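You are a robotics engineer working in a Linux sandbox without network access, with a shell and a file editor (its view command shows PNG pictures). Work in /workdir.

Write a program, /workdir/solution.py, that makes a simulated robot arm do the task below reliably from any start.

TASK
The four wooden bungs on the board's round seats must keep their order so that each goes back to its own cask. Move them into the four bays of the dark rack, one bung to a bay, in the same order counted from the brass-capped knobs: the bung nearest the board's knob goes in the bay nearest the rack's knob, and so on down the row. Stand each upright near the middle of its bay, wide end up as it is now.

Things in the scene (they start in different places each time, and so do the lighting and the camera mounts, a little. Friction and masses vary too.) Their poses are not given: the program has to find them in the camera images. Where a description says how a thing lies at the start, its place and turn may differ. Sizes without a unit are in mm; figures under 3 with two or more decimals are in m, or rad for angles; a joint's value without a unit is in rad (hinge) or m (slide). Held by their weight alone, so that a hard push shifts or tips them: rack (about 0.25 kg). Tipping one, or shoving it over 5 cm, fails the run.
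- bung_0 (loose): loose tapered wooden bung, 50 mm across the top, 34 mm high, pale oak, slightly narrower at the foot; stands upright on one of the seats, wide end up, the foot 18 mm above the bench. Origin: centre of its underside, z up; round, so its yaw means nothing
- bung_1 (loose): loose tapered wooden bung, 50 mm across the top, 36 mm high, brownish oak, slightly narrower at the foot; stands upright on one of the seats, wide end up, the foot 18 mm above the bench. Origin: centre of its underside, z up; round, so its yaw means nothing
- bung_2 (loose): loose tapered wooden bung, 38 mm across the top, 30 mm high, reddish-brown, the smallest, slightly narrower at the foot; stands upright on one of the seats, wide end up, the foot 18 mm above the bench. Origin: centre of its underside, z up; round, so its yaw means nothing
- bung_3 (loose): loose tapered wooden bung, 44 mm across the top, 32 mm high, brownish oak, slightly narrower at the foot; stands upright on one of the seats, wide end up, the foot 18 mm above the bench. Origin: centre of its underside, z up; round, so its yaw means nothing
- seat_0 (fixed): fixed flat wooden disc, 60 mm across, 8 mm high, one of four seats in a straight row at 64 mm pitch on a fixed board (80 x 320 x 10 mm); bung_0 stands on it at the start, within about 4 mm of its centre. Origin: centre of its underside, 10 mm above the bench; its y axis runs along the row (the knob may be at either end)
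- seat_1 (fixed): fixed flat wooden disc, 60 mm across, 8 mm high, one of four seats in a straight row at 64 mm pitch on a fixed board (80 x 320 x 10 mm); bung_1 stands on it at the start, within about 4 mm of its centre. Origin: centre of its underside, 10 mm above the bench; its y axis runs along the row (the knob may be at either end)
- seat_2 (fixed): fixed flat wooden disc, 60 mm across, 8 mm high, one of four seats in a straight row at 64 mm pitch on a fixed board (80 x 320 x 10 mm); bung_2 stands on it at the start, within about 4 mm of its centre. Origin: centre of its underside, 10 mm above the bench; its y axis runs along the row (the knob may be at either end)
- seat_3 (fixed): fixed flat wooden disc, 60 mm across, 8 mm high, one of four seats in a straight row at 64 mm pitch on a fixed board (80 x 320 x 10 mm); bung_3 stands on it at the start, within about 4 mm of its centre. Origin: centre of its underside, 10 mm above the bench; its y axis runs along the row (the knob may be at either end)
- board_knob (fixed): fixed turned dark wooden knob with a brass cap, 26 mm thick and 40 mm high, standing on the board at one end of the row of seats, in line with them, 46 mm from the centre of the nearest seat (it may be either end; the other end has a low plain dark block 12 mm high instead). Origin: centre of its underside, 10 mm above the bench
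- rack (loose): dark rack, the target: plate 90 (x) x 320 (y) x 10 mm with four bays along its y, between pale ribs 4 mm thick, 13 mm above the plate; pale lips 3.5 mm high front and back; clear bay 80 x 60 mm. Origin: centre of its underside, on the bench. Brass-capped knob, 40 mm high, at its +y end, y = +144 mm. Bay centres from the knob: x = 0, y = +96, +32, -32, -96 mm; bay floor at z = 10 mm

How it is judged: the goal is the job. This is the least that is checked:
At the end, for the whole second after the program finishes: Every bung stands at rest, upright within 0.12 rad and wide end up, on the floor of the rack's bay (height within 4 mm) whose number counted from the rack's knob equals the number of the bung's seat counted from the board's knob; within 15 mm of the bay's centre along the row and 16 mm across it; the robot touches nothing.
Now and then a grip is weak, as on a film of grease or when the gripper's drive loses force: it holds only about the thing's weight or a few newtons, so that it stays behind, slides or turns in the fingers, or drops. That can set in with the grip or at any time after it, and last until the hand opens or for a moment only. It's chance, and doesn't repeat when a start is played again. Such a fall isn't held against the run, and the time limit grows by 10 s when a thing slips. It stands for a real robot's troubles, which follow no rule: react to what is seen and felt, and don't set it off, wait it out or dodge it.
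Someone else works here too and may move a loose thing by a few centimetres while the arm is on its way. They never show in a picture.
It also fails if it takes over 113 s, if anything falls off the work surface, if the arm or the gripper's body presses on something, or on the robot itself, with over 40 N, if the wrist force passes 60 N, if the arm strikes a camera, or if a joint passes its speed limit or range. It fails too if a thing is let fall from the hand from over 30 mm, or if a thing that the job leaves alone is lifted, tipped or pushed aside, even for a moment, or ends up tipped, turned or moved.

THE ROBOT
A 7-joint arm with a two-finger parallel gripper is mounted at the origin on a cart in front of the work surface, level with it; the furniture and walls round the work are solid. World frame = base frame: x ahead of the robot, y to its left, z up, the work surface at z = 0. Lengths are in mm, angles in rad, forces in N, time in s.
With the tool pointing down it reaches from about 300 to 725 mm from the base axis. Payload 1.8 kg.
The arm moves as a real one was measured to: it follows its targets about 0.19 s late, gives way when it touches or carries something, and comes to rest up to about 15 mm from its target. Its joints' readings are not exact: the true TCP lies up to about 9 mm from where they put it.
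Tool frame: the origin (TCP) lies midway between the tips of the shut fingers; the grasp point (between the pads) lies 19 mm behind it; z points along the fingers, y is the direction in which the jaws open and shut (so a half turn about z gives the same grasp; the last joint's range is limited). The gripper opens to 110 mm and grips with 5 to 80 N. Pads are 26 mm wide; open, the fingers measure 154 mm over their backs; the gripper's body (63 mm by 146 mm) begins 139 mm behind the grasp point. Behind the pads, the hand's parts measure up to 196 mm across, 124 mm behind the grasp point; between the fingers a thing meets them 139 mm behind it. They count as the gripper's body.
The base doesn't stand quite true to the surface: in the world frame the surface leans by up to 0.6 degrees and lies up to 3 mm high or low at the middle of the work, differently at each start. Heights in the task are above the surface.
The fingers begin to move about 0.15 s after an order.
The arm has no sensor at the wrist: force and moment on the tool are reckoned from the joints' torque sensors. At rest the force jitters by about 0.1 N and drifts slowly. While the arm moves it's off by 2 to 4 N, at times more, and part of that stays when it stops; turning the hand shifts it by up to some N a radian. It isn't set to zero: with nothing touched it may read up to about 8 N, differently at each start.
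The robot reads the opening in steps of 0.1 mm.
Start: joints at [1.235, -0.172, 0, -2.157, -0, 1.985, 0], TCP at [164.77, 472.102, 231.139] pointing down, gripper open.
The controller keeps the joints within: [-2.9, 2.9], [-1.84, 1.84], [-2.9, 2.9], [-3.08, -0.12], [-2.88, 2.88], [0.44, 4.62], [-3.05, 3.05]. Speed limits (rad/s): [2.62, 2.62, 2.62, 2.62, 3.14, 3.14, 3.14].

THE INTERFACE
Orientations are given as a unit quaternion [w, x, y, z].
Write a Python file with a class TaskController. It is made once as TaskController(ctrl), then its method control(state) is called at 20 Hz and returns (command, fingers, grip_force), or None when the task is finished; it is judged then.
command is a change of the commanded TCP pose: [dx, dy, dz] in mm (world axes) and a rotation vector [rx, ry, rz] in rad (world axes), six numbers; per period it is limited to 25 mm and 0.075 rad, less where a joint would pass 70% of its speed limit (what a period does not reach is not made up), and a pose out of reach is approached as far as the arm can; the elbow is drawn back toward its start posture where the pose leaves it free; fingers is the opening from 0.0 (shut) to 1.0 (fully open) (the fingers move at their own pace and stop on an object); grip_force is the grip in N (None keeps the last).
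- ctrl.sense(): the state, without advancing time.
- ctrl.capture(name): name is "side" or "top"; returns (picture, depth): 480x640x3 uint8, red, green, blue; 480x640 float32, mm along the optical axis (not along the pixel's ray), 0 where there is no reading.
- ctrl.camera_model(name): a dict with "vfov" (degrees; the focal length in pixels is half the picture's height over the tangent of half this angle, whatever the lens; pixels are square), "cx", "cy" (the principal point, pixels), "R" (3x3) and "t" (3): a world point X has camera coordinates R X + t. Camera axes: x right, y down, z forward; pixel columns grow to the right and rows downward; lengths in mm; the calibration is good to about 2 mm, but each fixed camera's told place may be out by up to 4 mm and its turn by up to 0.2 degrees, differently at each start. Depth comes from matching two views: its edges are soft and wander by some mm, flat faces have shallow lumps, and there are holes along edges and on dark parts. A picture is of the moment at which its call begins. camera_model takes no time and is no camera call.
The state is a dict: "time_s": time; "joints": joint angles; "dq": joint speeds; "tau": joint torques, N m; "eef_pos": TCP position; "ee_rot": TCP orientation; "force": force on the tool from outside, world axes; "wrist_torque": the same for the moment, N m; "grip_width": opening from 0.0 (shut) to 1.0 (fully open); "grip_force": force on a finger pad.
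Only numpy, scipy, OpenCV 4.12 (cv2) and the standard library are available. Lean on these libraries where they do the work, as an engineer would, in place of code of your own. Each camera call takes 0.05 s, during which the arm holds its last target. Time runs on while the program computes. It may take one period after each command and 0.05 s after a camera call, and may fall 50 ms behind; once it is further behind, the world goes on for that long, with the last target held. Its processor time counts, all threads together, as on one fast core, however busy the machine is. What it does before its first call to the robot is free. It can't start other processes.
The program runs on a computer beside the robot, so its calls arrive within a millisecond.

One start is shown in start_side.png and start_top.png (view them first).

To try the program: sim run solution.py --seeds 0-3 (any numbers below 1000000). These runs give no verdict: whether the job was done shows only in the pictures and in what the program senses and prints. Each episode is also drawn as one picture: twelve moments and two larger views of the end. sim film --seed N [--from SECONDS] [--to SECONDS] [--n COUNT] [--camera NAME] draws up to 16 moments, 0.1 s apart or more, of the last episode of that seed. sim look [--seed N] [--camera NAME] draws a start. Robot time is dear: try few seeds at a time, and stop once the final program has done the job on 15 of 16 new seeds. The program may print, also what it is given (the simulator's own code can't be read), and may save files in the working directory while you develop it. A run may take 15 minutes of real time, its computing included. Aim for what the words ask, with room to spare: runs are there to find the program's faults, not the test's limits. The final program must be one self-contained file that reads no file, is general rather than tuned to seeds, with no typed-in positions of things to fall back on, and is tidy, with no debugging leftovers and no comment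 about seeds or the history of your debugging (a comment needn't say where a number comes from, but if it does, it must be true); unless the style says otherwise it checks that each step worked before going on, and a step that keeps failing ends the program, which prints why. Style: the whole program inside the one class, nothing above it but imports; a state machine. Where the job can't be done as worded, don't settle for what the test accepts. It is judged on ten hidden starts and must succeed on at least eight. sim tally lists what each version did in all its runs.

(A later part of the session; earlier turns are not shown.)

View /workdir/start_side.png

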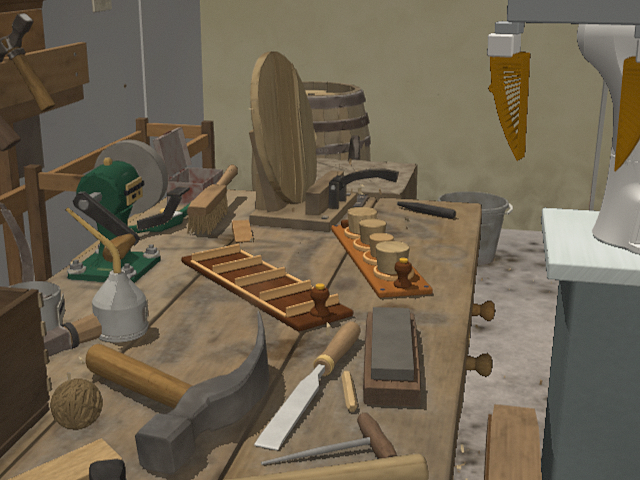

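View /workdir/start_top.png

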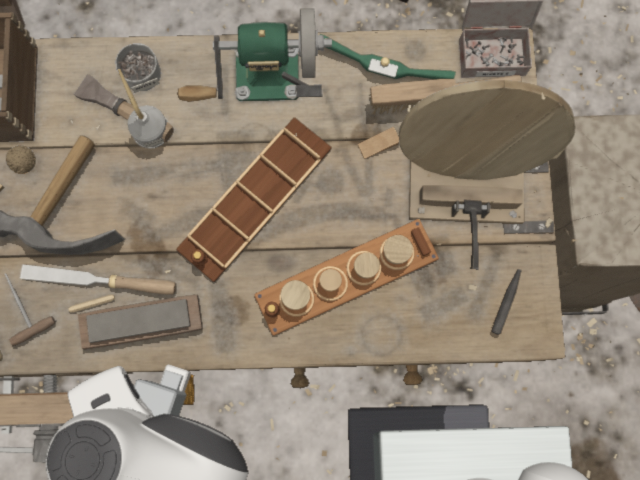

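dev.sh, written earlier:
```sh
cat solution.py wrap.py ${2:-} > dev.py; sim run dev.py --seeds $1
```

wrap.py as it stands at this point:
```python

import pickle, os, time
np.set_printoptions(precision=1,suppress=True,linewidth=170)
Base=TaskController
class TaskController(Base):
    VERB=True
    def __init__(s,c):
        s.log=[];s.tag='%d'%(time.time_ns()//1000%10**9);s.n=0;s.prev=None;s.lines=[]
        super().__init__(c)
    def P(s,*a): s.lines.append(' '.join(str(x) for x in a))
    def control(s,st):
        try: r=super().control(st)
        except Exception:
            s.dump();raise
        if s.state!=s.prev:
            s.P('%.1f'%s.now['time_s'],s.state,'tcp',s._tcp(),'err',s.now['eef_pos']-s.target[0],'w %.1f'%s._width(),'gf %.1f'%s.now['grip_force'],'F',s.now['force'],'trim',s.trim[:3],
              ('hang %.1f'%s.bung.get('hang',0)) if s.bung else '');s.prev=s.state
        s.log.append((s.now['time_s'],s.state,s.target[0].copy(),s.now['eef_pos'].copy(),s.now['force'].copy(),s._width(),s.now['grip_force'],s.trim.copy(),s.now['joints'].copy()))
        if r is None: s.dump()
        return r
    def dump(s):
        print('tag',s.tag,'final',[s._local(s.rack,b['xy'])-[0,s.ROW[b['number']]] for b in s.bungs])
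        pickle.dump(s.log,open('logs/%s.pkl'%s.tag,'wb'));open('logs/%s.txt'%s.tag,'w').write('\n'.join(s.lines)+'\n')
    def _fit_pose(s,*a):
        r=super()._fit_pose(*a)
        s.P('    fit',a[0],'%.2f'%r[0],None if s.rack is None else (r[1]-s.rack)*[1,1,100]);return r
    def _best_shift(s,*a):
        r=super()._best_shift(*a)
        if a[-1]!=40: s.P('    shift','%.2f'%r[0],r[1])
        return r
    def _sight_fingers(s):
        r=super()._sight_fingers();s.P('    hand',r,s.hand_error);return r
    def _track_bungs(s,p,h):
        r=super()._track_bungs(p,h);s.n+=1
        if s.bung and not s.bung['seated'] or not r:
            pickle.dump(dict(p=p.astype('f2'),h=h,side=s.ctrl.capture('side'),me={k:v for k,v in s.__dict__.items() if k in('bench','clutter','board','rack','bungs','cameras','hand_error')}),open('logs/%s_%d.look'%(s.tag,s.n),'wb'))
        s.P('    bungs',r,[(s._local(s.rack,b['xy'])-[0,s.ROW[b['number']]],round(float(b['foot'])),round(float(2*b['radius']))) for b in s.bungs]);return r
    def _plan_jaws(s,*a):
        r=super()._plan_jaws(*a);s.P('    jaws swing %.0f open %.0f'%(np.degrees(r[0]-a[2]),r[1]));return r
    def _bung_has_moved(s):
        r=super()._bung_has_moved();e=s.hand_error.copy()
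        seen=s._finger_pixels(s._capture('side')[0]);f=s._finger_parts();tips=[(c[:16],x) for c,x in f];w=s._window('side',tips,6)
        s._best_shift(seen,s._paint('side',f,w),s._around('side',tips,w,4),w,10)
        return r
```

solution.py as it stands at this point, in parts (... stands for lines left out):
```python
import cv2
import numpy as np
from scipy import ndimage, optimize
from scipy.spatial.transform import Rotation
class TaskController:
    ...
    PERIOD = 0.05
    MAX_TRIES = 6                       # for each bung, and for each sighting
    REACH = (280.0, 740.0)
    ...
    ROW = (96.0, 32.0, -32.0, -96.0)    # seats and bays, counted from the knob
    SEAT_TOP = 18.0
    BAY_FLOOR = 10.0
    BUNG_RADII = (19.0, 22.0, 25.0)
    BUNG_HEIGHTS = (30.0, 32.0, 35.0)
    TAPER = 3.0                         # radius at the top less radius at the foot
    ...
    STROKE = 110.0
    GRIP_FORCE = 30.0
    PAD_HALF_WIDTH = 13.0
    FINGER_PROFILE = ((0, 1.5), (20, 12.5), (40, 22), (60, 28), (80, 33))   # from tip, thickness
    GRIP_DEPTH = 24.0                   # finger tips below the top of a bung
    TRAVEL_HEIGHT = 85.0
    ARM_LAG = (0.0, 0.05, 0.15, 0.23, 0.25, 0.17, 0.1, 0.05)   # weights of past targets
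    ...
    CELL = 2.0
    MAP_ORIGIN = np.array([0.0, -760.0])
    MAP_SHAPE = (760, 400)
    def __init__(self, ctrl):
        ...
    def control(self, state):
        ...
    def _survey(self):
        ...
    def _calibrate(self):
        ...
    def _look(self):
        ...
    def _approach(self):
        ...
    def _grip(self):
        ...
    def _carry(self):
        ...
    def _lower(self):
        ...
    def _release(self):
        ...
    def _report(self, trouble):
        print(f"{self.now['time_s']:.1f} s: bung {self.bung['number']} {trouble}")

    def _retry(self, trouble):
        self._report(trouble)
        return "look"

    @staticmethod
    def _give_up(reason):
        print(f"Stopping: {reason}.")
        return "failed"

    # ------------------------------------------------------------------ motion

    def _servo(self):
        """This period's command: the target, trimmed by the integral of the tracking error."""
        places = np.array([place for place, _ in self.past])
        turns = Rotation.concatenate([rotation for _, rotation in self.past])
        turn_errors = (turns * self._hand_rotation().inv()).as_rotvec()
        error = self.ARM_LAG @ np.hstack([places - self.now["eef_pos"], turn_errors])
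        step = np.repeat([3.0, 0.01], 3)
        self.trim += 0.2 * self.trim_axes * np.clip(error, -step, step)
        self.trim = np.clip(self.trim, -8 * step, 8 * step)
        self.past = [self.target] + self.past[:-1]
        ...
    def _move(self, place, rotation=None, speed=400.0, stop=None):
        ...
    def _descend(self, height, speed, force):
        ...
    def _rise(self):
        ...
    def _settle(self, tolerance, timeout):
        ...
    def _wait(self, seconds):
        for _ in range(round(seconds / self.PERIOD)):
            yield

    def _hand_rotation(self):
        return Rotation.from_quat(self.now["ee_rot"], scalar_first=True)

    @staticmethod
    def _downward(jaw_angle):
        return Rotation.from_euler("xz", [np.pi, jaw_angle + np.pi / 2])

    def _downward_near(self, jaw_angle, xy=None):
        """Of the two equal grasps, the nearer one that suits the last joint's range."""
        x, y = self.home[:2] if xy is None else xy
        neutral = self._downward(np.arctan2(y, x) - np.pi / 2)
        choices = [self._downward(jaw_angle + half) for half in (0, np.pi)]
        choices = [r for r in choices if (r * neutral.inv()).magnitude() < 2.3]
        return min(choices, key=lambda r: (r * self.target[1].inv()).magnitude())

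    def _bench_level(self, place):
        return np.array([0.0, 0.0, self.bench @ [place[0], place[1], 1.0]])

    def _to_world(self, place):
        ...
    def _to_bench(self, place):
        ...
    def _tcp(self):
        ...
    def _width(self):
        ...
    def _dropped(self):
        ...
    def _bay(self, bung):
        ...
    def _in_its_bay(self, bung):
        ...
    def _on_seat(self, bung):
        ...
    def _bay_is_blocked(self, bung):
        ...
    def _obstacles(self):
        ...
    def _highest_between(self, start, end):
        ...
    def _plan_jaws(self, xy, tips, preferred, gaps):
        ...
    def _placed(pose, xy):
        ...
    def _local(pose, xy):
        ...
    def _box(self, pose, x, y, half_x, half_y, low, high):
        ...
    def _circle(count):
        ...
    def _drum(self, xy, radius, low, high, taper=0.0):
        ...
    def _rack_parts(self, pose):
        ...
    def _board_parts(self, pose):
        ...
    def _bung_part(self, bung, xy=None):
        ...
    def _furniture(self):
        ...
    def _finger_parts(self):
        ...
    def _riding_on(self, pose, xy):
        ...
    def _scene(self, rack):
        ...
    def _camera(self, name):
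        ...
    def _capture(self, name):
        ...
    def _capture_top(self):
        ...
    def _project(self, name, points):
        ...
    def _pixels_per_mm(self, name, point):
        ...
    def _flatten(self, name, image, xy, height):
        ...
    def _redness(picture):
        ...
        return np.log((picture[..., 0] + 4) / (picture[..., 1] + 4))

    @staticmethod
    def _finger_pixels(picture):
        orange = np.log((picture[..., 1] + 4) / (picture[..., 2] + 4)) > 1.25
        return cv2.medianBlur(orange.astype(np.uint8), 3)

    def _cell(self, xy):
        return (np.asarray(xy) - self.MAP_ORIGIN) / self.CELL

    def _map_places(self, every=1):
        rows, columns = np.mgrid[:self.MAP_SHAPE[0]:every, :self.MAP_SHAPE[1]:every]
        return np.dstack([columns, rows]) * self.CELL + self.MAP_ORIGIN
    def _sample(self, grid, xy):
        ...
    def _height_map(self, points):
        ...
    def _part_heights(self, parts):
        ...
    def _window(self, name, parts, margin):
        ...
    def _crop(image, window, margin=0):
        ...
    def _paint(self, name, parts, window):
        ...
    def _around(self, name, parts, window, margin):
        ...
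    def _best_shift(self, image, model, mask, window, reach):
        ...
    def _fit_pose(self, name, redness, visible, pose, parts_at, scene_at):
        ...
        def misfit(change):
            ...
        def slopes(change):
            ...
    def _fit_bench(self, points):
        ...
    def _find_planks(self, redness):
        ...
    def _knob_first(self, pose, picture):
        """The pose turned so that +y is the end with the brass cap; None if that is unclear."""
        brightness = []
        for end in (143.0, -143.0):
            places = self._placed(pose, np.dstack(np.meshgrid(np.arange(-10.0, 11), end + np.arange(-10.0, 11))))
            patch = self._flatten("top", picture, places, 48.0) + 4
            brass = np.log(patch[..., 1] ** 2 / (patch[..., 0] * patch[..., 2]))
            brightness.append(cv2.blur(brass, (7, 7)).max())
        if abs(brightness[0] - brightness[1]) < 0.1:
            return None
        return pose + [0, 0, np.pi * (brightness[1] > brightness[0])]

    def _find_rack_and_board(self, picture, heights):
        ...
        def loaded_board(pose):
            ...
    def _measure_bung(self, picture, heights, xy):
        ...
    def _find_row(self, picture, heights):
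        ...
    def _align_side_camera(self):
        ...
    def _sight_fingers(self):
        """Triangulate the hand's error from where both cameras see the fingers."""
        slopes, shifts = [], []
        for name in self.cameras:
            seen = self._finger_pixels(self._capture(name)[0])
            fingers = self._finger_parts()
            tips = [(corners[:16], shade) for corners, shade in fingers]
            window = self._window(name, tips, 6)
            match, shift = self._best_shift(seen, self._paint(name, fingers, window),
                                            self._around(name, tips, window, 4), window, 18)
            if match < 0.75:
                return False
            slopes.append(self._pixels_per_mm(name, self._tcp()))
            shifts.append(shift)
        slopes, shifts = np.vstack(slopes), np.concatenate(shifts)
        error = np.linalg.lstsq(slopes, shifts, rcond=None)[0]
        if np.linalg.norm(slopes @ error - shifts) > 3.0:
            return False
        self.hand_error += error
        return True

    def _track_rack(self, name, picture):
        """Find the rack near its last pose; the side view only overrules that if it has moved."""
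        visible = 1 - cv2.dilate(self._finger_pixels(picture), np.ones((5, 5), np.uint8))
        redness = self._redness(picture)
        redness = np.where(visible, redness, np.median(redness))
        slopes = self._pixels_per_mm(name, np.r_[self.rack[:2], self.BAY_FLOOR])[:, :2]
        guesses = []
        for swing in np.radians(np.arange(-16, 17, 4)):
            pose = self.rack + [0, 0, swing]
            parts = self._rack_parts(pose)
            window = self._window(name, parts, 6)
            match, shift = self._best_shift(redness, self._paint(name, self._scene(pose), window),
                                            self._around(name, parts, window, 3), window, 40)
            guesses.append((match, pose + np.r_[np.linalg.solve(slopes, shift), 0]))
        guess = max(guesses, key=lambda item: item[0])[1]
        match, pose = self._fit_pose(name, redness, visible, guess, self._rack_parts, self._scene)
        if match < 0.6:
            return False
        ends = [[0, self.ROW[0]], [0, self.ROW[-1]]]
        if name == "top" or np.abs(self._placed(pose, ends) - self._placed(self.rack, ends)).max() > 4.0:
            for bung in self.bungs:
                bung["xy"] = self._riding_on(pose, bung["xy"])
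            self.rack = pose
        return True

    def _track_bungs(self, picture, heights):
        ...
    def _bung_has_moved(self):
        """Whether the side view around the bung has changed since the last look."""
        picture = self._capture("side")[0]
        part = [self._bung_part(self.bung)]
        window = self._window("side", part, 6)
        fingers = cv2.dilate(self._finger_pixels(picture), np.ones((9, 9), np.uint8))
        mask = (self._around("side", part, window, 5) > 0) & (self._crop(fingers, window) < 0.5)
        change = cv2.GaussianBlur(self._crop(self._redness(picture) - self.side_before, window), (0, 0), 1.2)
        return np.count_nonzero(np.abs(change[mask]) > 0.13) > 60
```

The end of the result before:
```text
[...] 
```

```bash
cd /workdir; python3 - <<'E'
s=open('solution.py').read()
a=s.index("    @staticmethod\n    def _finger_pixels");b=s.index("    def _cell(")
s=s[:a]+'''    @staticmethod
    def _yellowness(picture):
        """High on the fingers and on brass, low on all the wood."""
        red, green, blue = np.moveaxis(picture + 4, -1, 0)
        return np.log(green ** 2 / (red * blue))

    def _finger_pixels(self, name, picture):
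        yellow = self._yellowness(picture) > self.cameras[name]["finger_level"]
        return cv2.medianBlur(yellow.astype(np.uint8), 3)

'''+s[b:]
s=s.replace('''            patch = self._flatten("top", picture, places, 48.0) + 4
            brass = np.log(patch[..., 1] ** 2 / (patch[..., 0] * patch[..., 2]))
''','''            brass = self._yellowness(self._flatten("top", picture, places, 48.0))
''')
s=s.replace('''            seen = self._finger_pixels(self._capture(name)[0])
''','''            picture = self._capture(name)[0]
''')
s=s.replace('''            match, shift = self._best_shift(seen, self._paint(name, fingers, window),
''','''            nearby = self._crop(self._yellowness(picture), window, 8)
            self.cameras[name]["finger_level"] = np.mean(np.percentile(nearby, [35, 95]))
            match, shift = self._best_shift(self._finger_pixels(name, picture), self._paint(name, fingers, window),
''')
s=s.replace("visible = 1 - cv2.dilate(self._finger_pixels(picture)","visible = 1 - cv2.dilate(self._finger_pixels(name, picture)")
s=s.replace("cv2.dilate(self._finger_pixels(picture)",'cv2.dilate(self._finger_pixels("side", picture)')
open('solution.py','w').write(s)
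s=open('wrap.py').read()
s=s.replace("s._finger_pixels(s._c","s._finger_pixels('side',s._c").replace("r,s.hand_error)","r,s.hand_error,[c.get('finger_level') for c in s.cameras.values()])")
open('wrap.py','w').write(s)
E
rm logs/*; bash dev.sh 0; cat logs/*.txt
```

```text
seed 0: ran (72.63 s, 1.88 s of it while the program computed)
  peaks (forces smoothed over 0.04 s; joint_speed as a share of its limit): {'wrist_N': 6.78, 'joint_speed': 0.63}
  printed:
    All four bungs stand in their bays.
    tag 846248427 final [array([1.9, 1.7]), array([ 2.7, -0.6]), array([2.3, 0.3]), array([1.5, 0. ])]
seed 0 drawn, picture: /workdir/pics/film_13_0.png
1 run
    fit top 0.98 None
    fit top 0.53 None
    fit top 0.91 None
    shift 0.85 [2.8 5.1]
0.6 calibrate tcp [165.3 472.5 228.3] err [-0.8  0.4  0.3] w 109.9 gf 0.0 F [ 2.   2.  -4.1] trim [-0. -0.  0.] 
    shift 0.88 [ 3.8 -1.7]
    shift 0.93 [-1.3  0.6]
    hand True [ 3.4 -6.  -2.5] [np.float64(0.18870653584599495), np.float64(0.9235491901636124)]
3.2 look tcp [502.8 286.7 119.1] err [-1.9  1.9  1.5] w 30.0 gf 0.0 F [ 5.1 -1.  -1.5] trim [3.4 4.5 1.1] 
    fit top 0.98 [-0.1  0.   0. ]
    bungs True [(array([-204.2,   16.9]), 18, 50), (array([-211.7,   17.9]), 18, 38), (array([-219.4,   19. ]), 18, 50), (array([-225.9,   16.6]), 18, 44)]
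    jaws swing 0 open 78
5.8 approach tcp [165.2 471.5 221.6] err [-4.1  5.6 -3.7] w 30.0 gf 0.0 F [ 6.4 -7.3 -5.2] trim [-6.5  1.9 -0.1] hang 0.0
    shift 0.93 [ 2.1 -0.5]
10.3 grip tcp [359.3 284.3  28.4] err [-0.7 -0.7 -0.6] w 78.3 gf 0.0 F [ 5.2 -8.1 -2.6] trim [ 2.9  2.9 -2.4] hang 0.0
    jaws swing 0 open 64
11.3 carry tcp [359.4 284.6  28.4] err [-0.5 -0.4 -1.4] w 44.4 gf 29.9 F [ 4.8 -7.9 -2.5] trim [ 3.   3.  -2.3] hang 10.4
    fit side 0.89 [-0.6  1.1 -0.3]
14.6 lower tcp [512.4 428.7  73.2] err [5.9 0.3 3.1] w 44.4 gf 29.9 F [ 5.5 -7.6 -5.9] trim [-6.  -7.8  5.6] hang 10.4
18.5 release tcp [509.1 430.8  20.1] err [2.7 2.5 0. ] w 44.4 gf 29.9 F [ 4.5 -9.6  1.9] trim [-0.8  6.  -7.6] hang 10.4
19.8 look tcp [509.4 429.8  80.2] err [ 3.8  1.4 -5. ] w 64.3 gf 0.0 F [ 5.7 -6.4 -4.3] trim [-8.1 -0.3  2.6] hang 10.4
    fit top 0.97 [-0.1 -0.   0.2]
    bungs True [(array([3. , 1.3]), 10, 50), (array([-211.5,   18.3]), 18, 38), (array([-219.3,   19.5]), 18, 50), (array([-225.9,   17. ]), 18, 44)]
    jaws swing 0 open 66
22.1 approach tcp [172.1 460.  224.4] err [ 2.8 -5.9 -1. ] w 64.3 gf 0.0 F [ 5.6 -6.2 -4.4] trim [-6.2 -7.9 -1.7] hang 0.0
    shift 0.92 [ 1.9 -0.2]
27.2 grip tcp [401.9 237.9  23.1] err [-0.7 -0.3 -0.9] w 65.7 gf 0.0 F [ 4.8 -8.5 -4.9] trim [ 2.8  6.4 -1. ] hang 0.0
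    jaws swing 0 open 52
28.2 carry tcp [402.8 238.6  23.8] err [ 0.2  0.4 -1. ] w 34.8 gf 30.0 F [ 4.5 -8.1 -4.8] trim [ 2.8  6.3 -1. ] hang 5.8
    fit side 0.90 [-0.4  1.  -0.5]
31.4 lower tcp [557.6 388.1  42.9] err [3.  1.8 2.5] w 34.8 gf 30.0 F [ 7.  -6.8 -5.6] trim [-8.7 -7.1  5.8] hang 5.8
34.7 release tcp [555.8 387.2  15.7] err [1.1 0.9 0. ] w 34.8 gf 30.0 F [ 4.8 -6.7  0.9] trim [ 2.4  3.3 -5.8] hang 5.8
36.0 look tcp [557.3 387.7  81.4] err [ 3.5  1.2 -3.9] w 51.8 gf 0.0 F [ 6.1 -6.3 -3. ] trim [-5.7 -3.5  3.1] hang 5.8
    fit top 0.98 [ 0.1 -0.1 -0.1]
    bungs True [(array([2.5, 1.5]), 10, 50), (array([ 2.3, -0.2]), 10, 38), (array([-219.3,   19.2]), 18, 50), (array([-225.8,   16.8]), 18, 44)]
    jaws swing 0 open 78
38.4 approach tcp [172.7 458.8 223.8] err [ 3.4 -7.1 -1.7] w 51.8 gf 0.0 F [ 7.2 -7.9 -4.7] trim [-5.8 -8.4 -0.6] hang 0.0
    shift 0.94 [ 1.3 -0.3]
43.0 grip tcp [444.  190.9  29.2] err [-1.1 -0.3  0.2] w 78.0 gf 0.0 F [ 5.8 -6.9 -3.1] trim [ 0.5  4.3 -2.4] hang 0.0
    jaws swing 0 open 64
44.0 carry tcp [444.4 191.1  29.2] err [-0.6 -0.  -0.6] w 44.5 gf 29.9 F [ 5.4 -7.3 -2.2] trim [ 0.6  4.3 -2.4] hang 11.2
    fit side 0.90 [-0.2  0.8 -0.3]
47.3 lower tcp [606.8 346.1  48.8] err [3.7 1.7 2.9] w 44.5 gf 30.0 F [ 5.2 -6.  -4.9] trim [-7.6 -3.5  6.8] hang 11.2
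50.6 release tcp [605.1 345.8  21.1] err [1.9 1.4 0. ] w 44.5 gf 30.0 F [ 5.4 -7.4  0.2] trim [ 4.2  4.2 -6.9] hang 11.2
51.9 look tcp [608.2 346.4  81.2] err [ 5.9  1.7 -3.9] w 64.0 gf 0.0 F [ 4.5 -7.3 -5.4] trim [-3.7 -2.4  2.9] hang 11.2
    fit top 0.98 [ 0.  -0.  -0.2]
    bungs True [(array([2.2, 1.6]), 10, 50), (array([ 2.5, -0.4]), 10, 38), (array([2. , 0.7]), 10, 50), (array([-225.7,   16.3]), 18, 44)]
    jaws swing 0 open 72
54.5 approach tcp [172.2 458.2 224. ] err [ 2.9 -7.7 -1.5] w 64.0 gf 0.0 F [ 6.4 -6.  -3.6] trim [-5.9 -7.2  1.6] hang 0.0
    shift 0.92 [ 1. -0.]
59.3 grip tcp [491.9 143.   25.5] err [ 0.8  0.3 -0.5] w 72.1 gf 0.0 F [ 5.4 -7.4 -4.4] trim [ 0.1  4.3 -2. ] hang 0.0
    jaws swing 0 open 58
60.2 carry tcp [492.3 144.1  25.5] err [ 1.1  1.4 -1.3] w 38.2 gf 29.9 F [ 5.9 -7.7 -3.3] trim [-0.1  4.  -1.9] hang 7.5
    fit side 0.90 [ 0.1  0.5 -0.1]
63.8 lower tcp [656.4 303.6  67.1] err [5.  1.2 2.9] w 38.2 gf 29.9 F [ 5.2 -7.6 -5.4] trim [-6.  -3.5  6.3] hang 7.5
67.4 release tcp [651.9 301.6  17.5] err [ 0.5 -0.8  0. ] w 38.2 gf 29.9 F [ 4.9 -7.3  0. ] trim [ 2.9  5.8 -5.1] hang 7.5
68.7 look tcp [655.7 303.1  81.5] err [ 5.1  0.4 -3.6] w 58.1 gf 0.0 F [ 5.9 -8.2 -4.7] trim [-6.8  2.1  2.8] hang 7.5
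    fit top 0.97 [0.2 0.1 0.1]
    bungs True [(array([1.9, 1.7]), 10, 50), (array([ 2.7, -0.6]), 3, 38), (array([2.3, 0.3]), 10, 50), (array([1.5, 0. ]), 10, 44)]
71.1 done tcp [172.3 456.4 228. ] err [  3.6 -10.1   2.2] w 58.1 gf 0.0 F [ 6.2 -6.9 -5.3] trim [-3.5 -7.2  3.5] hang 7.5
```

View /workdir/pics/film_13_0.png

```bash
cd /workdir; cat > tr.py <<'E'
import pickle,sys,numpy as np
np.set_printoptions(precision=1,suppress=True,linewidth=170,floatmode='fixed')
L=pickle.load(open(sys.argv[1],'rb'));a,b=map(float,sys.argv[2:4]);k=int(sys.argv[4])
for l in L[::k]:
    if a<=l[0]<=b: print('%.2f'%l[0],l[1][:5],l[2],l[3]-l[2],'F',l[4],'w%.1f g%.0f'%l[5:7],l[7][:3],np.degrees(l[7][3:]))
E
python3 tr.py logs/*.pkl 5.8 19 2
```

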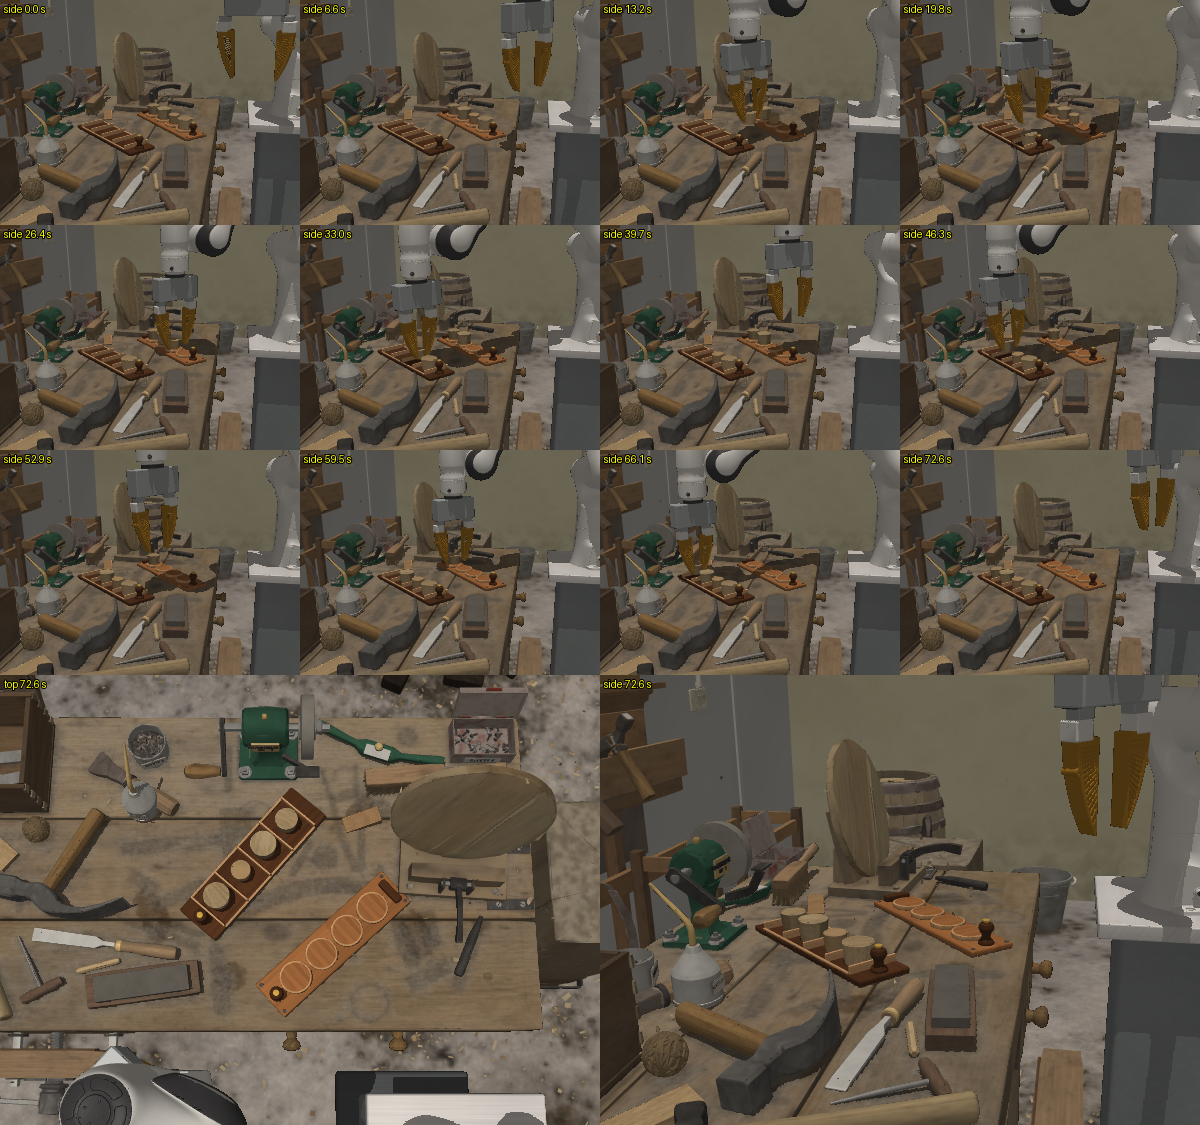

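```text
5.88 appro [167.5 470.4 230.2] [-6.0  7.3 -2.6] F [ 6.8 -7.2 -5.0] w30.0 g0 [-5.9  1.3  0.5] [-0.4  0.4 -1.3]
5.97 appro [174.0 464.2 225.5] [-12.1  13.0   2.3] F [ 6.3 -7.1 -4.8] w30.0 g0 [-4.7  0.1  1.7] [-0.7  0.2 -1.1]
6.08 appro [184.0 454.8 218.1] [-19.8  20.6  11.2] F [ 4.9 -5.2 -5.9] w55.8 g0 [-3.5 -1.1  2.5] [-0.9  0.1 -0.9]
6.17 appro [196.9 442.5 208.5] [-27.3  28.6  21.7] F [ 4.8 -5.0 -4.0] w75.5 g0 [-2.5 -2.3  1.8] [-1.1  0.1 -0.9]
6.28 appro [212.1 428.1 197.2] [-33.7  33.1  30.3] F [ 4.9 -4.6 -3.9] w78.0 g0 [-1.8 -3.4  0.6] [-1.2  0.1 -0.7]
6.38 appro [229.1 412.0 184.6] [-39.0  34.1  35.6] F [ 5.6 -5.9 -3.5] w78.3 g0 [-1.0 -3.4 -0.6] [-1.1 -0.0 -0.5]
6.47 appro [247.1 394.9 171.3] [-41.1  35.8  37.8] F [ 4.6 -5.6 -3.3] w78.3 g0 [-0.7 -2.3 -1.8] [-0.8 -0.3 -0.2]
6.58 appro [265.5 377.4 157.6] [-41.2  37.6  37.4] F [ 5.4 -5.4 -3.7] w78.3 g0 [-1.4 -1.1 -3.0] [-0.6 -0.5  0.0]
6.67 appro [283.8 360.0 144.0] [-40.4  38.3  35.5] F [ 4.2 -5.6 -4.4] w78.3 g0 [-2.6  0.1 -4.2] [-0.4 -0.7  0.2]
6.78 appro [301.4 343.4 131.0] [-39.4  37.9  32.7] F [ 4.5 -6.4 -4.3] w78.3 g0 [-3.8  1.3 -4.6] [-0.2 -0.8  0.5]
6.88 appro [317.5 328.1 119.0] [-38.2  36.2  29.4] F [ 4.7 -5.7 -4.2] w78.3 g0 [-5.0  2.5 -4.2] [-0.1 -0.9  0.7]
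6.97 appro [331.7 314.6 108.6] [-36.4  33.0  25.8] F [ 4.5 -6.1 -4.2] w78.3 g0 [-5.8  3.7 -3.4] [-0.0 -0.9  0.9]
7.08 appro [343.2 303.7 100.0] [-33.5  28.5  22.0] F [ 5.2 -6.6 -3.9] w78.3 g0 [-5.7  4.7 -2.4] [-0.0 -0.8  1.0]
7.17 appro [351.5 295.8  93.9] [-29.0  23.0  17.9] F [ 5.4 -6.8 -4.7] w78.3 g0 [-4.7  5.6 -1.7] [-0.0 -0.7  1.0]
7.28 appro [355.9 291.6  90.6] [-22.4  16.3  13.0] F [ 6.1 -7.6 -4.9] w78.3 g0 [-3.5  6.0 -1.4] [-0.1 -0.6  0.9]
7.38 appro [356.5 291.1  90.1] [-13.7   8.5   7.1] F [ 5.4 -7.5 -4.1] w78.3 g0 [-2.3  6.1 -1.5] [-0.1 -0.6  0.8]
7.47 appro [356.5 291.1  90.1] [-7.6  2.6  2.1] F [ 6.9 -8.2 -5.3] w78.3 g0 [-1.1  6.2 -1.5] [-0.1 -0.6  0.7]
7.58 appro [356.5 291.1  90.1] [-5.3 -0.2 -1.1] F [ 6.3 -6.5 -4.6] w78.3 g0 [ 0.1  6.5 -1.0] [-0.1 -0.7  0.6]
7.67 appro [356.5 291.1  90.1] [-5.1 -0.2 -2.1] F [ 6.2 -6.1 -4.6] w78.3 g0 [ 1.3  6.6 -0.2] [-0.0 -0.8  0.5]
7.78 appro [356.5 291.1  90.1] [-4.9  1.1 -1.4] F [ 6.4 -5.9 -5.1] w78.3 g0 [2.5 6.3 0.4] [-0.0 -0.8  0.3]
7.88 appro [356.5 291.1  90.1] [-4.1  2.3 -0.2] F [ 6.3 -6.8 -4.7] w78.3 g0 [3.7 5.5 0.6] [-0.0 -0.9  0.1]
7.97 appro [356.5 291.1  90.1] [-2.8  2.6  0.8] F [ 5.6 -7.5 -5.0] w78.3 g0 [4.8 4.4 0.4] [-0.1 -0.8 -0.2]
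8.07 appro [356.5 291.1  90.1] [-1.4  2.0  1.5] F [ 6.1 -6.5 -4.9] w78.3 g0 [ 5.5  3.6 -0.1] [-0.1 -0.8 -0.4]
8.18 appro [356.5 291.1  90.1] [-0.0  0.7  1.7] F [ 5.5 -6.7 -4.6] w78.3 g0 [ 5.7  3.2 -0.8] [-0.2 -0.7 -0.6]
8.28 appro [356.5 291.1  90.1] [ 0.9 -0.6  1.5] F [ 4.8 -7.1 -3.9] w78.3 g0 [ 5.4  3.3 -1.5] [-0.3 -0.7 -0.8]
8.47 appro [356.5 291.1  87.9] [ 1.2 -1.5  2.5] F [ 5.0 -7.6 -3.5] w78.3 g0 [ 4.9  3.8 -1.8] [-0.3 -0.6 -0.9]
8.57 appro [356.5 291.1  83.4] [ 0.7 -1.1  6.3] F [ 5.1 -7.3 -3.5] w78.3 g0 [ 4.5  4.3 -1.7] [-0.3 -0.6 -1.0]
8.68 appro [356.5 291.1  78.9] [ 0.2 -0.8  9.7] F [ 5.0 -7.8 -3.5] w78.3 g0 [ 4.4  4.6 -1.6] [-0.3 -0.7 -1.0]
8.78 appro [356.5 291.1  74.4] [ 0.4  0.1 12.0] F [ 5.7 -7.8 -3.7] w78.3 g0 [ 4.3  4.7 -2.0] [-0.3 -0.7 -1.0]
8.88 appro [356.5 291.1  69.9] [ 1.0  1.2 13.0] F [ 5.0 -7.2 -3.8] w78.3 g0 [ 3.9  4.3 -2.8] [-0.3 -0.7 -1.0]
8.97 appro [356.5 291.1  65.4] [ 1.7  2.2 13.2] F [ 5.0 -9.0 -3.3] w78.3 g0 [ 3.4  3.5 -3.7] [-0.3 -0.7 -0.9]
9.07 appro [356.5 291.1  60.9] [ 2.3  2.8 12.6] F [ 4.1 -8.9 -3.7] w78.3 g0 [ 2.5  2.4 -4.4] [-0.3 -0.8 -0.9]
9.18 appro [356.5 291.1  56.4] [ 2.4  2.6 11.4] F [ 5.4 -7.1 -3.0] w78.3 g0 [ 1.5  1.3 -4.8] [-0.3 -0.8 -0.9]
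9.28 appro [356.5 291.1  51.9] [ 1.9  1.7 10.0] F [ 5.0 -7.1 -2.1] w78.3 g0 [ 0.7  0.6 -4.5] [-0.3 -0.9 -0.9]
9.38 appro [356.5 291.1  47.4] [1.0 0.6 9.1] F [ 6.4 -6.9 -4.2] w78.3 g0 [ 0.2  0.2 -3.9] [-0.3 -0.9 -0.9]
9.47 appro [356.5 291.1  42.9] [ 0.1 -0.4  8.8] F [ 6.0 -8.3 -4.6] w78.3 g0 [ 0.1  0.3 -3.1] [-0.2 -1.0 -0.9]
9.57 appro [356.5 291.1  38.4] [-0.6 -1.0  9.3] F [ 4.8 -7.8 -4.0] w78.3 g0 [ 0.3  0.6 -2.3] [-0.2 -1.0 -0.9]
9.68 appro [356.5 291.1  34.1] [-1.0 -1.1 10.0] F [ 4.6 -9.4 -3.3] w78.3 g0 [ 0.6  1.1 -2.0] [-0.2 -1.0 -0.9]
9.78 appro [356.5 291.1  34.1] [-1.0 -0.9  6.7] F [ 5.0 -9.2 -3.7] w78.3 g0 [ 1.0  1.5 -2.1] [-0.2 -1.0 -0.9]
9.88 appro [356.5 291.1  34.1] [-0.9 -0.7  3.4] F [ 5.4 -8.5 -3.2] w78.3 g0 [ 1.4  1.7 -2.5] [-0.2 -0.9 -0.9]
9.97 appro [356.5 291.1  34.1] [-1.0 -0.6  1.1] F [ 4.9 -9.4 -2.4] w78.3 g0 [ 1.8  2.0 -2.8] [-0.2 -0.9 -0.9]
10.07 appro [356.5 291.1  34.1] [-1.1 -0.7 -0.2] F [ 4.6 -8.3 -3.1] w78.3 g0 [ 2.2  2.3 -2.8] [-0.1 -0.9 -0.9]
10.18 appro [356.5 291.1  34.1] [-1.0 -0.8 -0.6] F [ 5.3 -8.0 -2.8] w78.3 g0 [ 2.6  2.6 -2.6] [-0.1 -0.9 -0.9]
10.28 appro [356.5 291.1  34.1] [-0.8 -0.7 -0.6] F [ 5.3 -8.4 -2.9] w78.3 g0 [ 2.9  2.9 -2.4] [-0.1 -1.0 -0.8]
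10.38 grip [356.5 291.1  34.1] [-0.7 -0.6 -0.5] F [ 5.2 -8.2 -2.6] w78.3 g0 [ 2.9  2.9 -2.4] [-0.1 -1.0 -0.8]
10.47 grip [356.5 291.1  34.1] [-0.6 -0.5 -0.5] F [ 5.2 -8.0 -2.9] w78.3 g0 [ 2.9  2.9 -2.4] [-0.1 -1.0 -0.8]
10.57 grip [356.5 291.1  34.1] [-0.6 -0.5 -0.5] F [ 5.0 -8.0 -2.9] w72.2 g0 [ 2.9  2.9 -2.4] [-0.1 -1.0 -0.8]
10.68 grip [356.5 291.1  34.1] [-0.6 -0.5 -0.5] F [ 5.1 -8.0 -2.9] w64.4 g0 [ 2.9  2.9 -2.4] [-0.1 -1.0 -0.8]
10.78 grip [356.5 291.1  34.1] [-0.6 -0.5 -0.5] F [ 5.2 -7.9 -2.9] w56.4 g0 [ 2.9  2.9 -2.4] [-0.1 -1.0 -0.8]
10.88 grip [356.5 291.1  34.1] [-0.6 -0.4 -0.5] F [ 5.0 -7.8 -2.6] w48.5 g0 [ 2.9  2.9 -2.4] [-0.1 -1.0 -0.8]
10.97 grip [356.5 291.1  34.1] [-0.5 -0.4 -0.5] F [ 5.1 -8.0 -2.5] w44.4 g30 [ 2.9  2.9 -2.4] [-0.1 -1.0 -0.8]
11.07 grip [356.5 291.1  34.1] [-0.5 -0.4 -0.5] F [ 4.9 -7.8 -2.6] w44.4 g30 [ 2.9  2.9 -2.4] [-0.1 -1.0 -0.8]
11.18 grip [356.5 291.1  34.1] [-0.5 -0.4 -0.5] F [ 4.9 -8.0 -2.6] w44.4 g30 [ 2.9  2.9 -2.4] [-0.1 -1.0 -0.8]
11.28 carry [356.5 291.0  35.0] [-0.5 -0.4 -1.4] F [ 4.8 -7.9 -2.5] w44.4 g30 [ 3.0  3.0 -2.3] [-0.1 -0.9 -0.8]
11.38 carry [356.4 291.0  40.9] [-0.5 -0.4 -7.3] F [ 4.9 -8.1 -2.5] w44.4 g30 [ 3.3  3.2 -2.1] [-0.1 -0.9 -0.8]
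11.47 carry [356.3 290.9  50.5] [ -0.3  -0.2 -16.8] F [ 4.9 -7.9 -3.8] w44.4 g30 [ 3.5  3.3 -1.6] [-0.1 -0.9 -0.8]
11.57 carry [356.2 290.8  61.2] [  1.0   0.9 -26.6] F [ 5.1 -7.8 -4.7] w44.4 g30 [ 3.3  3.2 -0.5] [-0.2 -0.9 -0.8]
11.68 carry [356.1 290.7  70.8] [  4.1   3.4 -32.3] F [ 4.9 -8.4 -6.3] w44.4 g30 [2.3 2.2 0.7] [-0.3 -0.7 -0.8]
11.78 carry [356.0 290.6  76.7] [  6.1   4.7 -30.4] F [ 5.7 -7.4 -6.5] w44.4 g30 [1.1 1.0 1.9] [-0.5 -0.5 -0.8]
11.88 carry [356.0 290.6  77.6] [  6.8   4.5 -20.5] F [ 6.3 -7.4 -6.0] w44.4 g30 [-0.1 -0.2  3.1] [-0.6 -0.2 -0.8]
11.97 carry [356.0 290.6  77.6] [ 6.9  3.8 -9.9] F [ 5.5 -7.8 -5.6] w44.4 g30 [-1.3 -1.4  4.3] [-0.6 -0.0 -0.8]
12.07 carry [357.7 292.3  77.6] [ 4.7  1.0 -2.8] F [ 5.5 -7.5 -5.4] w44.4 g30 [-2.5 -2.5  5.3] [-0.7  0.2 -0.8]
12.18 carry [362.7 297.2  77.7] [-1.2 -5.3  0.5] F [ 5.3 -7.4 -6.0] w44.4 g30 [-3.7 -3.1  5.3] [-0.7  0.4 -0.8]
12.28 carry [370.4 304.7  77.8] [ -9.3 -13.5   1.2] F [ 4.9 -6.6 -6.3] w44.4 g30 [-4.9 -3.0  4.8] [-0.6  0.7 -0.7]
12.38 carry [380.3 314.4  78.0] [-18.6 -22.5   2.2] F [ 4.0 -7.5 -4.8] w44.4 g30 [-5.4 -2.0  3.9] [-0.6  0.9 -0.6]
12.47 carry [392.0 325.8  78.2] [-27.1 -29.8   4.4] F [ 5.2 -8.9 -4.9] w44.4 g30 [-4.7 -0.8  2.7] [-0.6  1.1 -0.4]
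12.57 carry [405.0 338.6  78.4] [-33.7 -34.3   6.7] F [ 4.5 -7.9 -4.5] w44.4 g30 [-3.5  0.4  1.5] [-0.6  1.3 -0.2]
12.68 carry [418.8 352.1  78.6] [-37.8 -36.6   8.3] F [ 3.9 -8.5 -5.1] w44.4 g30 [-2.3  1.6  0.3] [-0.7  1.5  0.0]
12.78 carry [433.0 366.0  78.8] [-39.8 -37.4   8.7] F [ 5.7 -7.0 -5.2] w44.4 g30 [-1.1  2.8 -0.9] [-0.8  1.7  0.2]
12.88 carry [447.1 379.7  79.1] [-40.1 -36.9   8.2] F [ 4.4 -9.0 -4.6] w44.4 g30 [ 0.1  4.0 -2.1] [-1.0  1.7  0.3]
12.97 carry [460.6 392.9  79.3] [-39.0 -34.9   7.0] F [ 6.1 -8.7 -4.7] w44.4 g30 [ 1.3  5.1 -3.3] [-1.2  1.6  0.4]
13.07 carry [473.0 405.0  79.5] [-36.8 -31.4   5.3] F [ 5.8 -7.0 -4.0] w44.4 g30 [ 2.5  5.4 -4.5] [-1.4  1.4  0.4]
13.18 carry [483.9 415.7  79.7] [-33.2 -26.9   3.4] F [ 4.7 -7.0 -4.5] w44.4 g30 [ 3.7  4.9 -5.7] [-1.5  1.2  0.5]
13.28 carry [492.7 424.3  79.8] [-28.3 -21.9   1.3] F [ 5.1 -9.1 -5.4] w44.4 g30 [ 4.9  4.0 -6.6] [-1.7  0.9  0.5]
13.38 carry [499.1 430.6  79.9] [-22.1 -16.5  -0.9] F [ 5.1 -6.2 -5.1] w44.4 g30 [ 5.8  2.8 -6.6] [-1.7  0.7  0.5]
13.47 carry [502.5 433.9  80.0] [-14.4 -10.5  -3.1] F [ 4.7 -6.8 -4.9] w44.4 g30 [ 6.2  1.6 -5.7] [-1.7  0.5  0.5]
13.57 carry [503.0 434.4  80.0] [-5.7 -4.2 -4.8] F [ 5.9 -7.9 -4.9] w44.4 g30 [ 5.9  0.4 -4.5] [-1.7  0.3  0.5]
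13.68 carry [503.0 434.4  80.0] [ 0.9  0.1 -5.8] F [ 5.5 -7.6 -5.3] w44.4 g30 [ 4.8 -0.6 -3.3] [-1.6  0.1  0.5]
13.78 carry [503.0 434.4  80.0] [ 4.3  1.9 -6.1] F [ 6.5 -7.0 -5.4] w44.4 g30 [ 3.6 -1.5 -2.1] [-1.6  0.0  0.5]
13.88 carry [503.0 434.4  80.0] [ 5.0  2.0 -5.8] F [ 5.6 -6.7 -4.6] w44.4 g30 [ 2.4 -2.3 -0.9] [-1.5  0.0  0.4]
13.97 carry [503.0 434.4  80.0] [ 5.0  2.1 -5.8] F [ 4.8 -6.9 -4.4] w44.4 g30 [ 1.2 -3.2  0.3] [-1.4  0.0  0.4]
14.07 carry [503.0 434.4  80.0] [ 5.0  2.1 -5.8] F [ 5.3 -6.6 -4.9] w44.4 g30 [ 0.0 -4.0  1.5] [-1.4  0.0  0.4]
14.18 carry [503.0 434.4  80.0] [ 5.1  2.2 -5.4] F [ 5.1 -6.6 -4.7] w44.4 g30 [-1.2 -4.9  2.7] [-1.3  0.0  0.4]
14.28 carry [503.0 434.4  80.0] [ 5.6  2.2 -4.4] F [ 4.8 -6.7 -5.1] w44.4 g30 [-2.4 -5.8  3.9] [-1.2  0.1  0.3]
14.38 carry [503.0 434.4  80.0] [ 6.2  2.3 -2.8] F [ 5.1 -6.9 -5.2] w44.4 g30 [-3.6 -6.7  5.1] [-1.1  0.2  0.3]
14.47 carry [503.0 434.4  80.0] [ 6.5  1.9 -1.1] F [ 5.7 -7.5 -5.3] w44.4 g30 [-4.8 -7.5  5.7] [-1.1  0.3  0.3]
14.62 lower [503.0 434.4  77.7] [5.9 0.3 3.1] F [ 5.5 -7.6 -5.9] w44.4 g30 [-6.0 -7.8  5.6] [-1.0  0.5  0.2]
14.85 lower [503.0 434.4  73.2] [ 4.6 -1.6  8.7] F [ 6.2 -6.8 -5.7] w44.4 g30 [-7.2 -7.2  4.8] [-0.9  0.6  0.2]
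14.95 lower [503.0 434.4  68.7] [ 3.5 -2.5 12.1] F [ 6.4 -6.3 -5.1] w44.4 g30 [-8.4 -6.3  3.9] [-0.8  0.7  0.1]
15.05 lower [503.0 434.4  64.2] [ 1.1 -4.3 13.9] F [ 6.0 -7.2 -3.5] w44.4 g30 [-9.1 -5.1  2.8] [-0.6  0.7  0.1]
15.15 lower [503.0 434.4  59.7] [-2.4 -6.5 14.8] F [ 4.8 -7.1 -4.2] w44.4 g30 [-8.5 -3.9  1.6] [-0.4  0.5  0.0]
15.25 lower [503.0 434.4  55.2] [-5.7 -8.4 15.4] F [ 6.2 -7.1 -3.7] w44.4 g30 [-7.3 -2.7  0.4] [-0.1  0.3 -0.1]
15.35 lower [503.0 434.4  50.7] [-6.7 -8.6 15.8] F [ 5.8 -7.4 -4.4] w44.4 g30 [-6.1 -1.5 -0.8] [ 0.1  0.1 -0.2]
15.45 lower [503.0 434.4  46.2] [-6.2 -7.9 15.3] F [ 5.3 -6.7 -4.3] w44.4 g30 [-4.9 -0.3 -2.0] [ 0.3 -0.1 -0.3]
15.55 lower [503.0 434.4  44.0] [-5.0 -7.1 11.7] F [ 5.1 -8.2 -4.8] w44.4 g30 [-3.7  0.9 -3.2] [ 0.6 -0.2 -0.4]
15.65 lower [503.0 434.4  44.0] [-3.8 -6.3  5.7] F [ 7.3 -6.9 -5.0] w44.4 g30 [-2.5  2.1 -4.0] [ 0.8 -0.3 -0.5]
15.75 lower [503.0 434.4  44.0] [-2.9 -5.6  0.5] F [ 6.7 -6.6 -4.6] w44.4 g30 [-1.3  3.3 -4.0] [ 0.9 -0.2 -0.6]
15.85 lower [503.0 434.4  44.0] [-2.2 -4.9 -2.3] F [ 4.6 -6.7 -4.6] w44.4 g30 [-0.3  4.5 -3.2] [ 1.0 -0.2 -0.7]
15.95 lower [503.0 434.4  44.0] [-1.9 -4.5 -3.0] F [ 4.9 -5.7 -4.5] w44.4 g30 [ 0.4  5.7 -2.0] [ 1.0 -0.2 -0.7]
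16.05 lower [503.0 434.4  44.0] [-1.7 -4.1 -2.9] F [ 4.7 -6.1 -4.5] w44.4 g30 [ 1.1  6.9 -0.8] [ 1.0 -0.2 -0.6]
16.15 lower [503.0 434.4  44.0] [-1.4 -3.5 -2.4] F [ 4.6 -6.4 -5.1] w44.4 g30 [1.8 8.1 0.2] [ 1.0 -0.1 -0.6]
16.25 lower [503.0 434.4  44.0] [-0.5 -2.3 -1.1] F [ 4.9 -7.0 -4.2] w44.4 g30 [2.1 9.1 0.8] [ 0.9 -0.1 -0.5]
16.35 lower [503.0 434.4  44.0] [ 0.7 -0.7  0.5] F [ 3.4 -7.5 -4.1] w44.4 g30 [1.9 9.6 0.8] [ 0.8  0.0 -0.4]
16.45 lower [503.0 434.4  44.0] [1.6 1.0 2.0] F [ 5.5 -7.2 -5.4] w44.4 g30 [1.3 9.4 0.1] [ 0.6  0.2 -0.4]
16.55 lower [503.0 434.4  44.0] [2.2 2.4 2.7] F [ 6.1 -6.7 -5.4] w44.4 g30 [ 0.5  8.5 -0.9] [ 0.4  0.4 -0.4]
16.65 lower [503.0 434.4  44.0] [2.4 3.3 2.4] F [ 5.6 -6.5 -5.4] w44.4 g30 [-0.4  7.3 -1.9] [ 0.1  0.7 -0.4]
16.75 lower [503.0 434.4  44.0] [2.4 3.5 1.3] F [ 5.2 -6.3 -5.4] w44.4 g30 [-1.4  6.1 -2.6] [-0.1  0.9 -0.4]
16.85 lower [503.0 434.4  44.0] [ 2.3  3.2 -0.4] F [ 5.7 -6.3 -4.8] w44.4 g30 [-2.3  4.9 -2.6] [-0.3  1.1 -0.4]
16.95 lower [503.0 434.4  44.0] [ 1.7  2.1 -1.9] F [ 6.3 -7.8 -5.4] w44.4 g30 [-3.1  4.0 -2.0] [-0.4  1.2 -0.4]
17.05 lower [503.0 434.4  43.0] [ 1.0  0.9 -1.6] F [ 6.4 -6.9 -3.9] w44.4 g30 [-3.5  3.5 -1.0] [-0.5  1.3 -0.4]
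17.15 lower [503.0 434.4  41.0] [0.5 0.1 0.5] F [ 6.0 -6.8 -4.0] w44.4 g30 [-3.8  3.4  0.0] [-0.4  1.3 -0.4]
17.25 lower [503.0 434.4  39.0] [ 0.5 -0.2  2.8] F [ 5.8 -6.6 -4.4] w44.4 g30 [-4.0  3.5  0.7] [-0.4  1.3 -0.3]
17.35 lower [503.0 434.4  37.0] [ 0.4 -0.2  4.7] F [ 6.2 -6.9 -4.4] w44.4 g30 [-4.2  3.6  0.9] [-0.3  1.2 -0.3]
17.45 lower [503.0 434.4  35.0] [ 0.2 -0.3  6.2] F [ 5.7 -7.8 -4.4] w44.4 g30 [-4.3  3.7  0.5] [-0.3  1.2 -0.3]
17.55 lower [503.0 434.4  33.0] [-0.3 -0.4  7.1] F [ 5.6 -8.2 -5.3] w44.4 g30 [-4.2  3.8 -0.3] [-0.2  1.1 -0.3]
17.65 lower [503.0 434.4  31.0] [-1.1 -0.8  7.3] F [ 5.0 -8.2 -6.3] w44.4 g30 [-3.8  4.1 -1.3] [-0.1  1.0 -0.3]
17.75 lower [503.0 434.4  29.0] [-1.9 -1.4  7.0] F [ 4.5 -6.0 -4.8] w44.4 g30 [-3.1  4.5 -2.2] [ 0.1  0.8 -0.2]
17.85 lower [503.0 434.4  27.0] [-2.9 -2.1  6.3] F [ 5.1 -5.3 -4.8] w44.4 g30 [-2.1  5.3 -2.8] [ 0.3  0.6 -0.2]
17.95 lower [503.0 434.4  25.0] [-3.5 -2.8  5.6] F [ 6.1 -6.5 -4.0] w44.4 g30 [-0.9  6.4 -3.2] [ 0.5  0.4 -0.2]
18.05 lower [503.0 434.4  23.0] [-2.7 -2.1  5.2] F [ 6.9 -6.6 -3.1] w44.4 g30 [ 0.3  7.3 -3.4] [ 0.8  0.1 -0.2]
18.15 lower [503.0 434.4  22.0] [-1.1 -0.7  5.9] F [ 5.7 -7.4 -0.5] w44.4 g30 [ 0.9  7.8 -4.0] [ 0.9 -0.1 -0.1]
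18.25 lower [503.0 434.4  22.0] [0.6 0.8 5.9] F [ 4.1 -8.2 -1.7] w44.4 g30 [ 0.8  7.6 -5.2] [ 1.0 -0.2 -0.1]
18.35 lower [503.0 434.4  22.0] [2.0 1.9 5.8] F [ 4.7 -9.3 -1.5] w44.4 g30 [ 0.2  6.9 -6.4] [ 1.0 -0.2 -0.1]
18.45 lower [503.0 434.4  22.0] [2.6 2.4 5.8] F [ 4.4 -9.6  1.1] w44.4 g30 [-0.8  6.0 -7.6] [ 0.9 -0.1 -0.1]
18.55 relea [503.0 434.4  27.8] [ 2.7  2.5 -0.0] F [ 4.5 -9.6  2.6] w44.4 g30 [-0.8  6.0 -7.6] [ 0.9 -0.1 -0.1]
18.65 relea [503.0 434.4  27.8] [2.7 2.5 0.0] F [ 4.6 -9.3  1.2] w44.4 g30 [-0.8  6.0 -7.6] [ 0.9 -0.1 -0.1]
18.75 relea [503.0 434.4  27.8] [ 2.3  2.1 -0.9] F [ 5.1 -8.2 -4.6] w60.5 g0 [-0.8  6.0 -7.6] [ 0.9 -0.1 -0.1]
18.85 relea [503.0 434.4  27.8] [ 1.2  1.2 -2.8] F [ 6.1 -7.9 -4.4] w63.8 g0 [-0.8  6.0 -7.6] [ 0.9 -0.1 -0.1]
18.95 relea [503.0 434.4  30.9] [ 0.7  0.6 -7.2] F [ 7.2 -8.3 -4.6] w64.2 g0 [-1.2  5.7 -6.4] [ 0.9 -0.1 -0.1]
```

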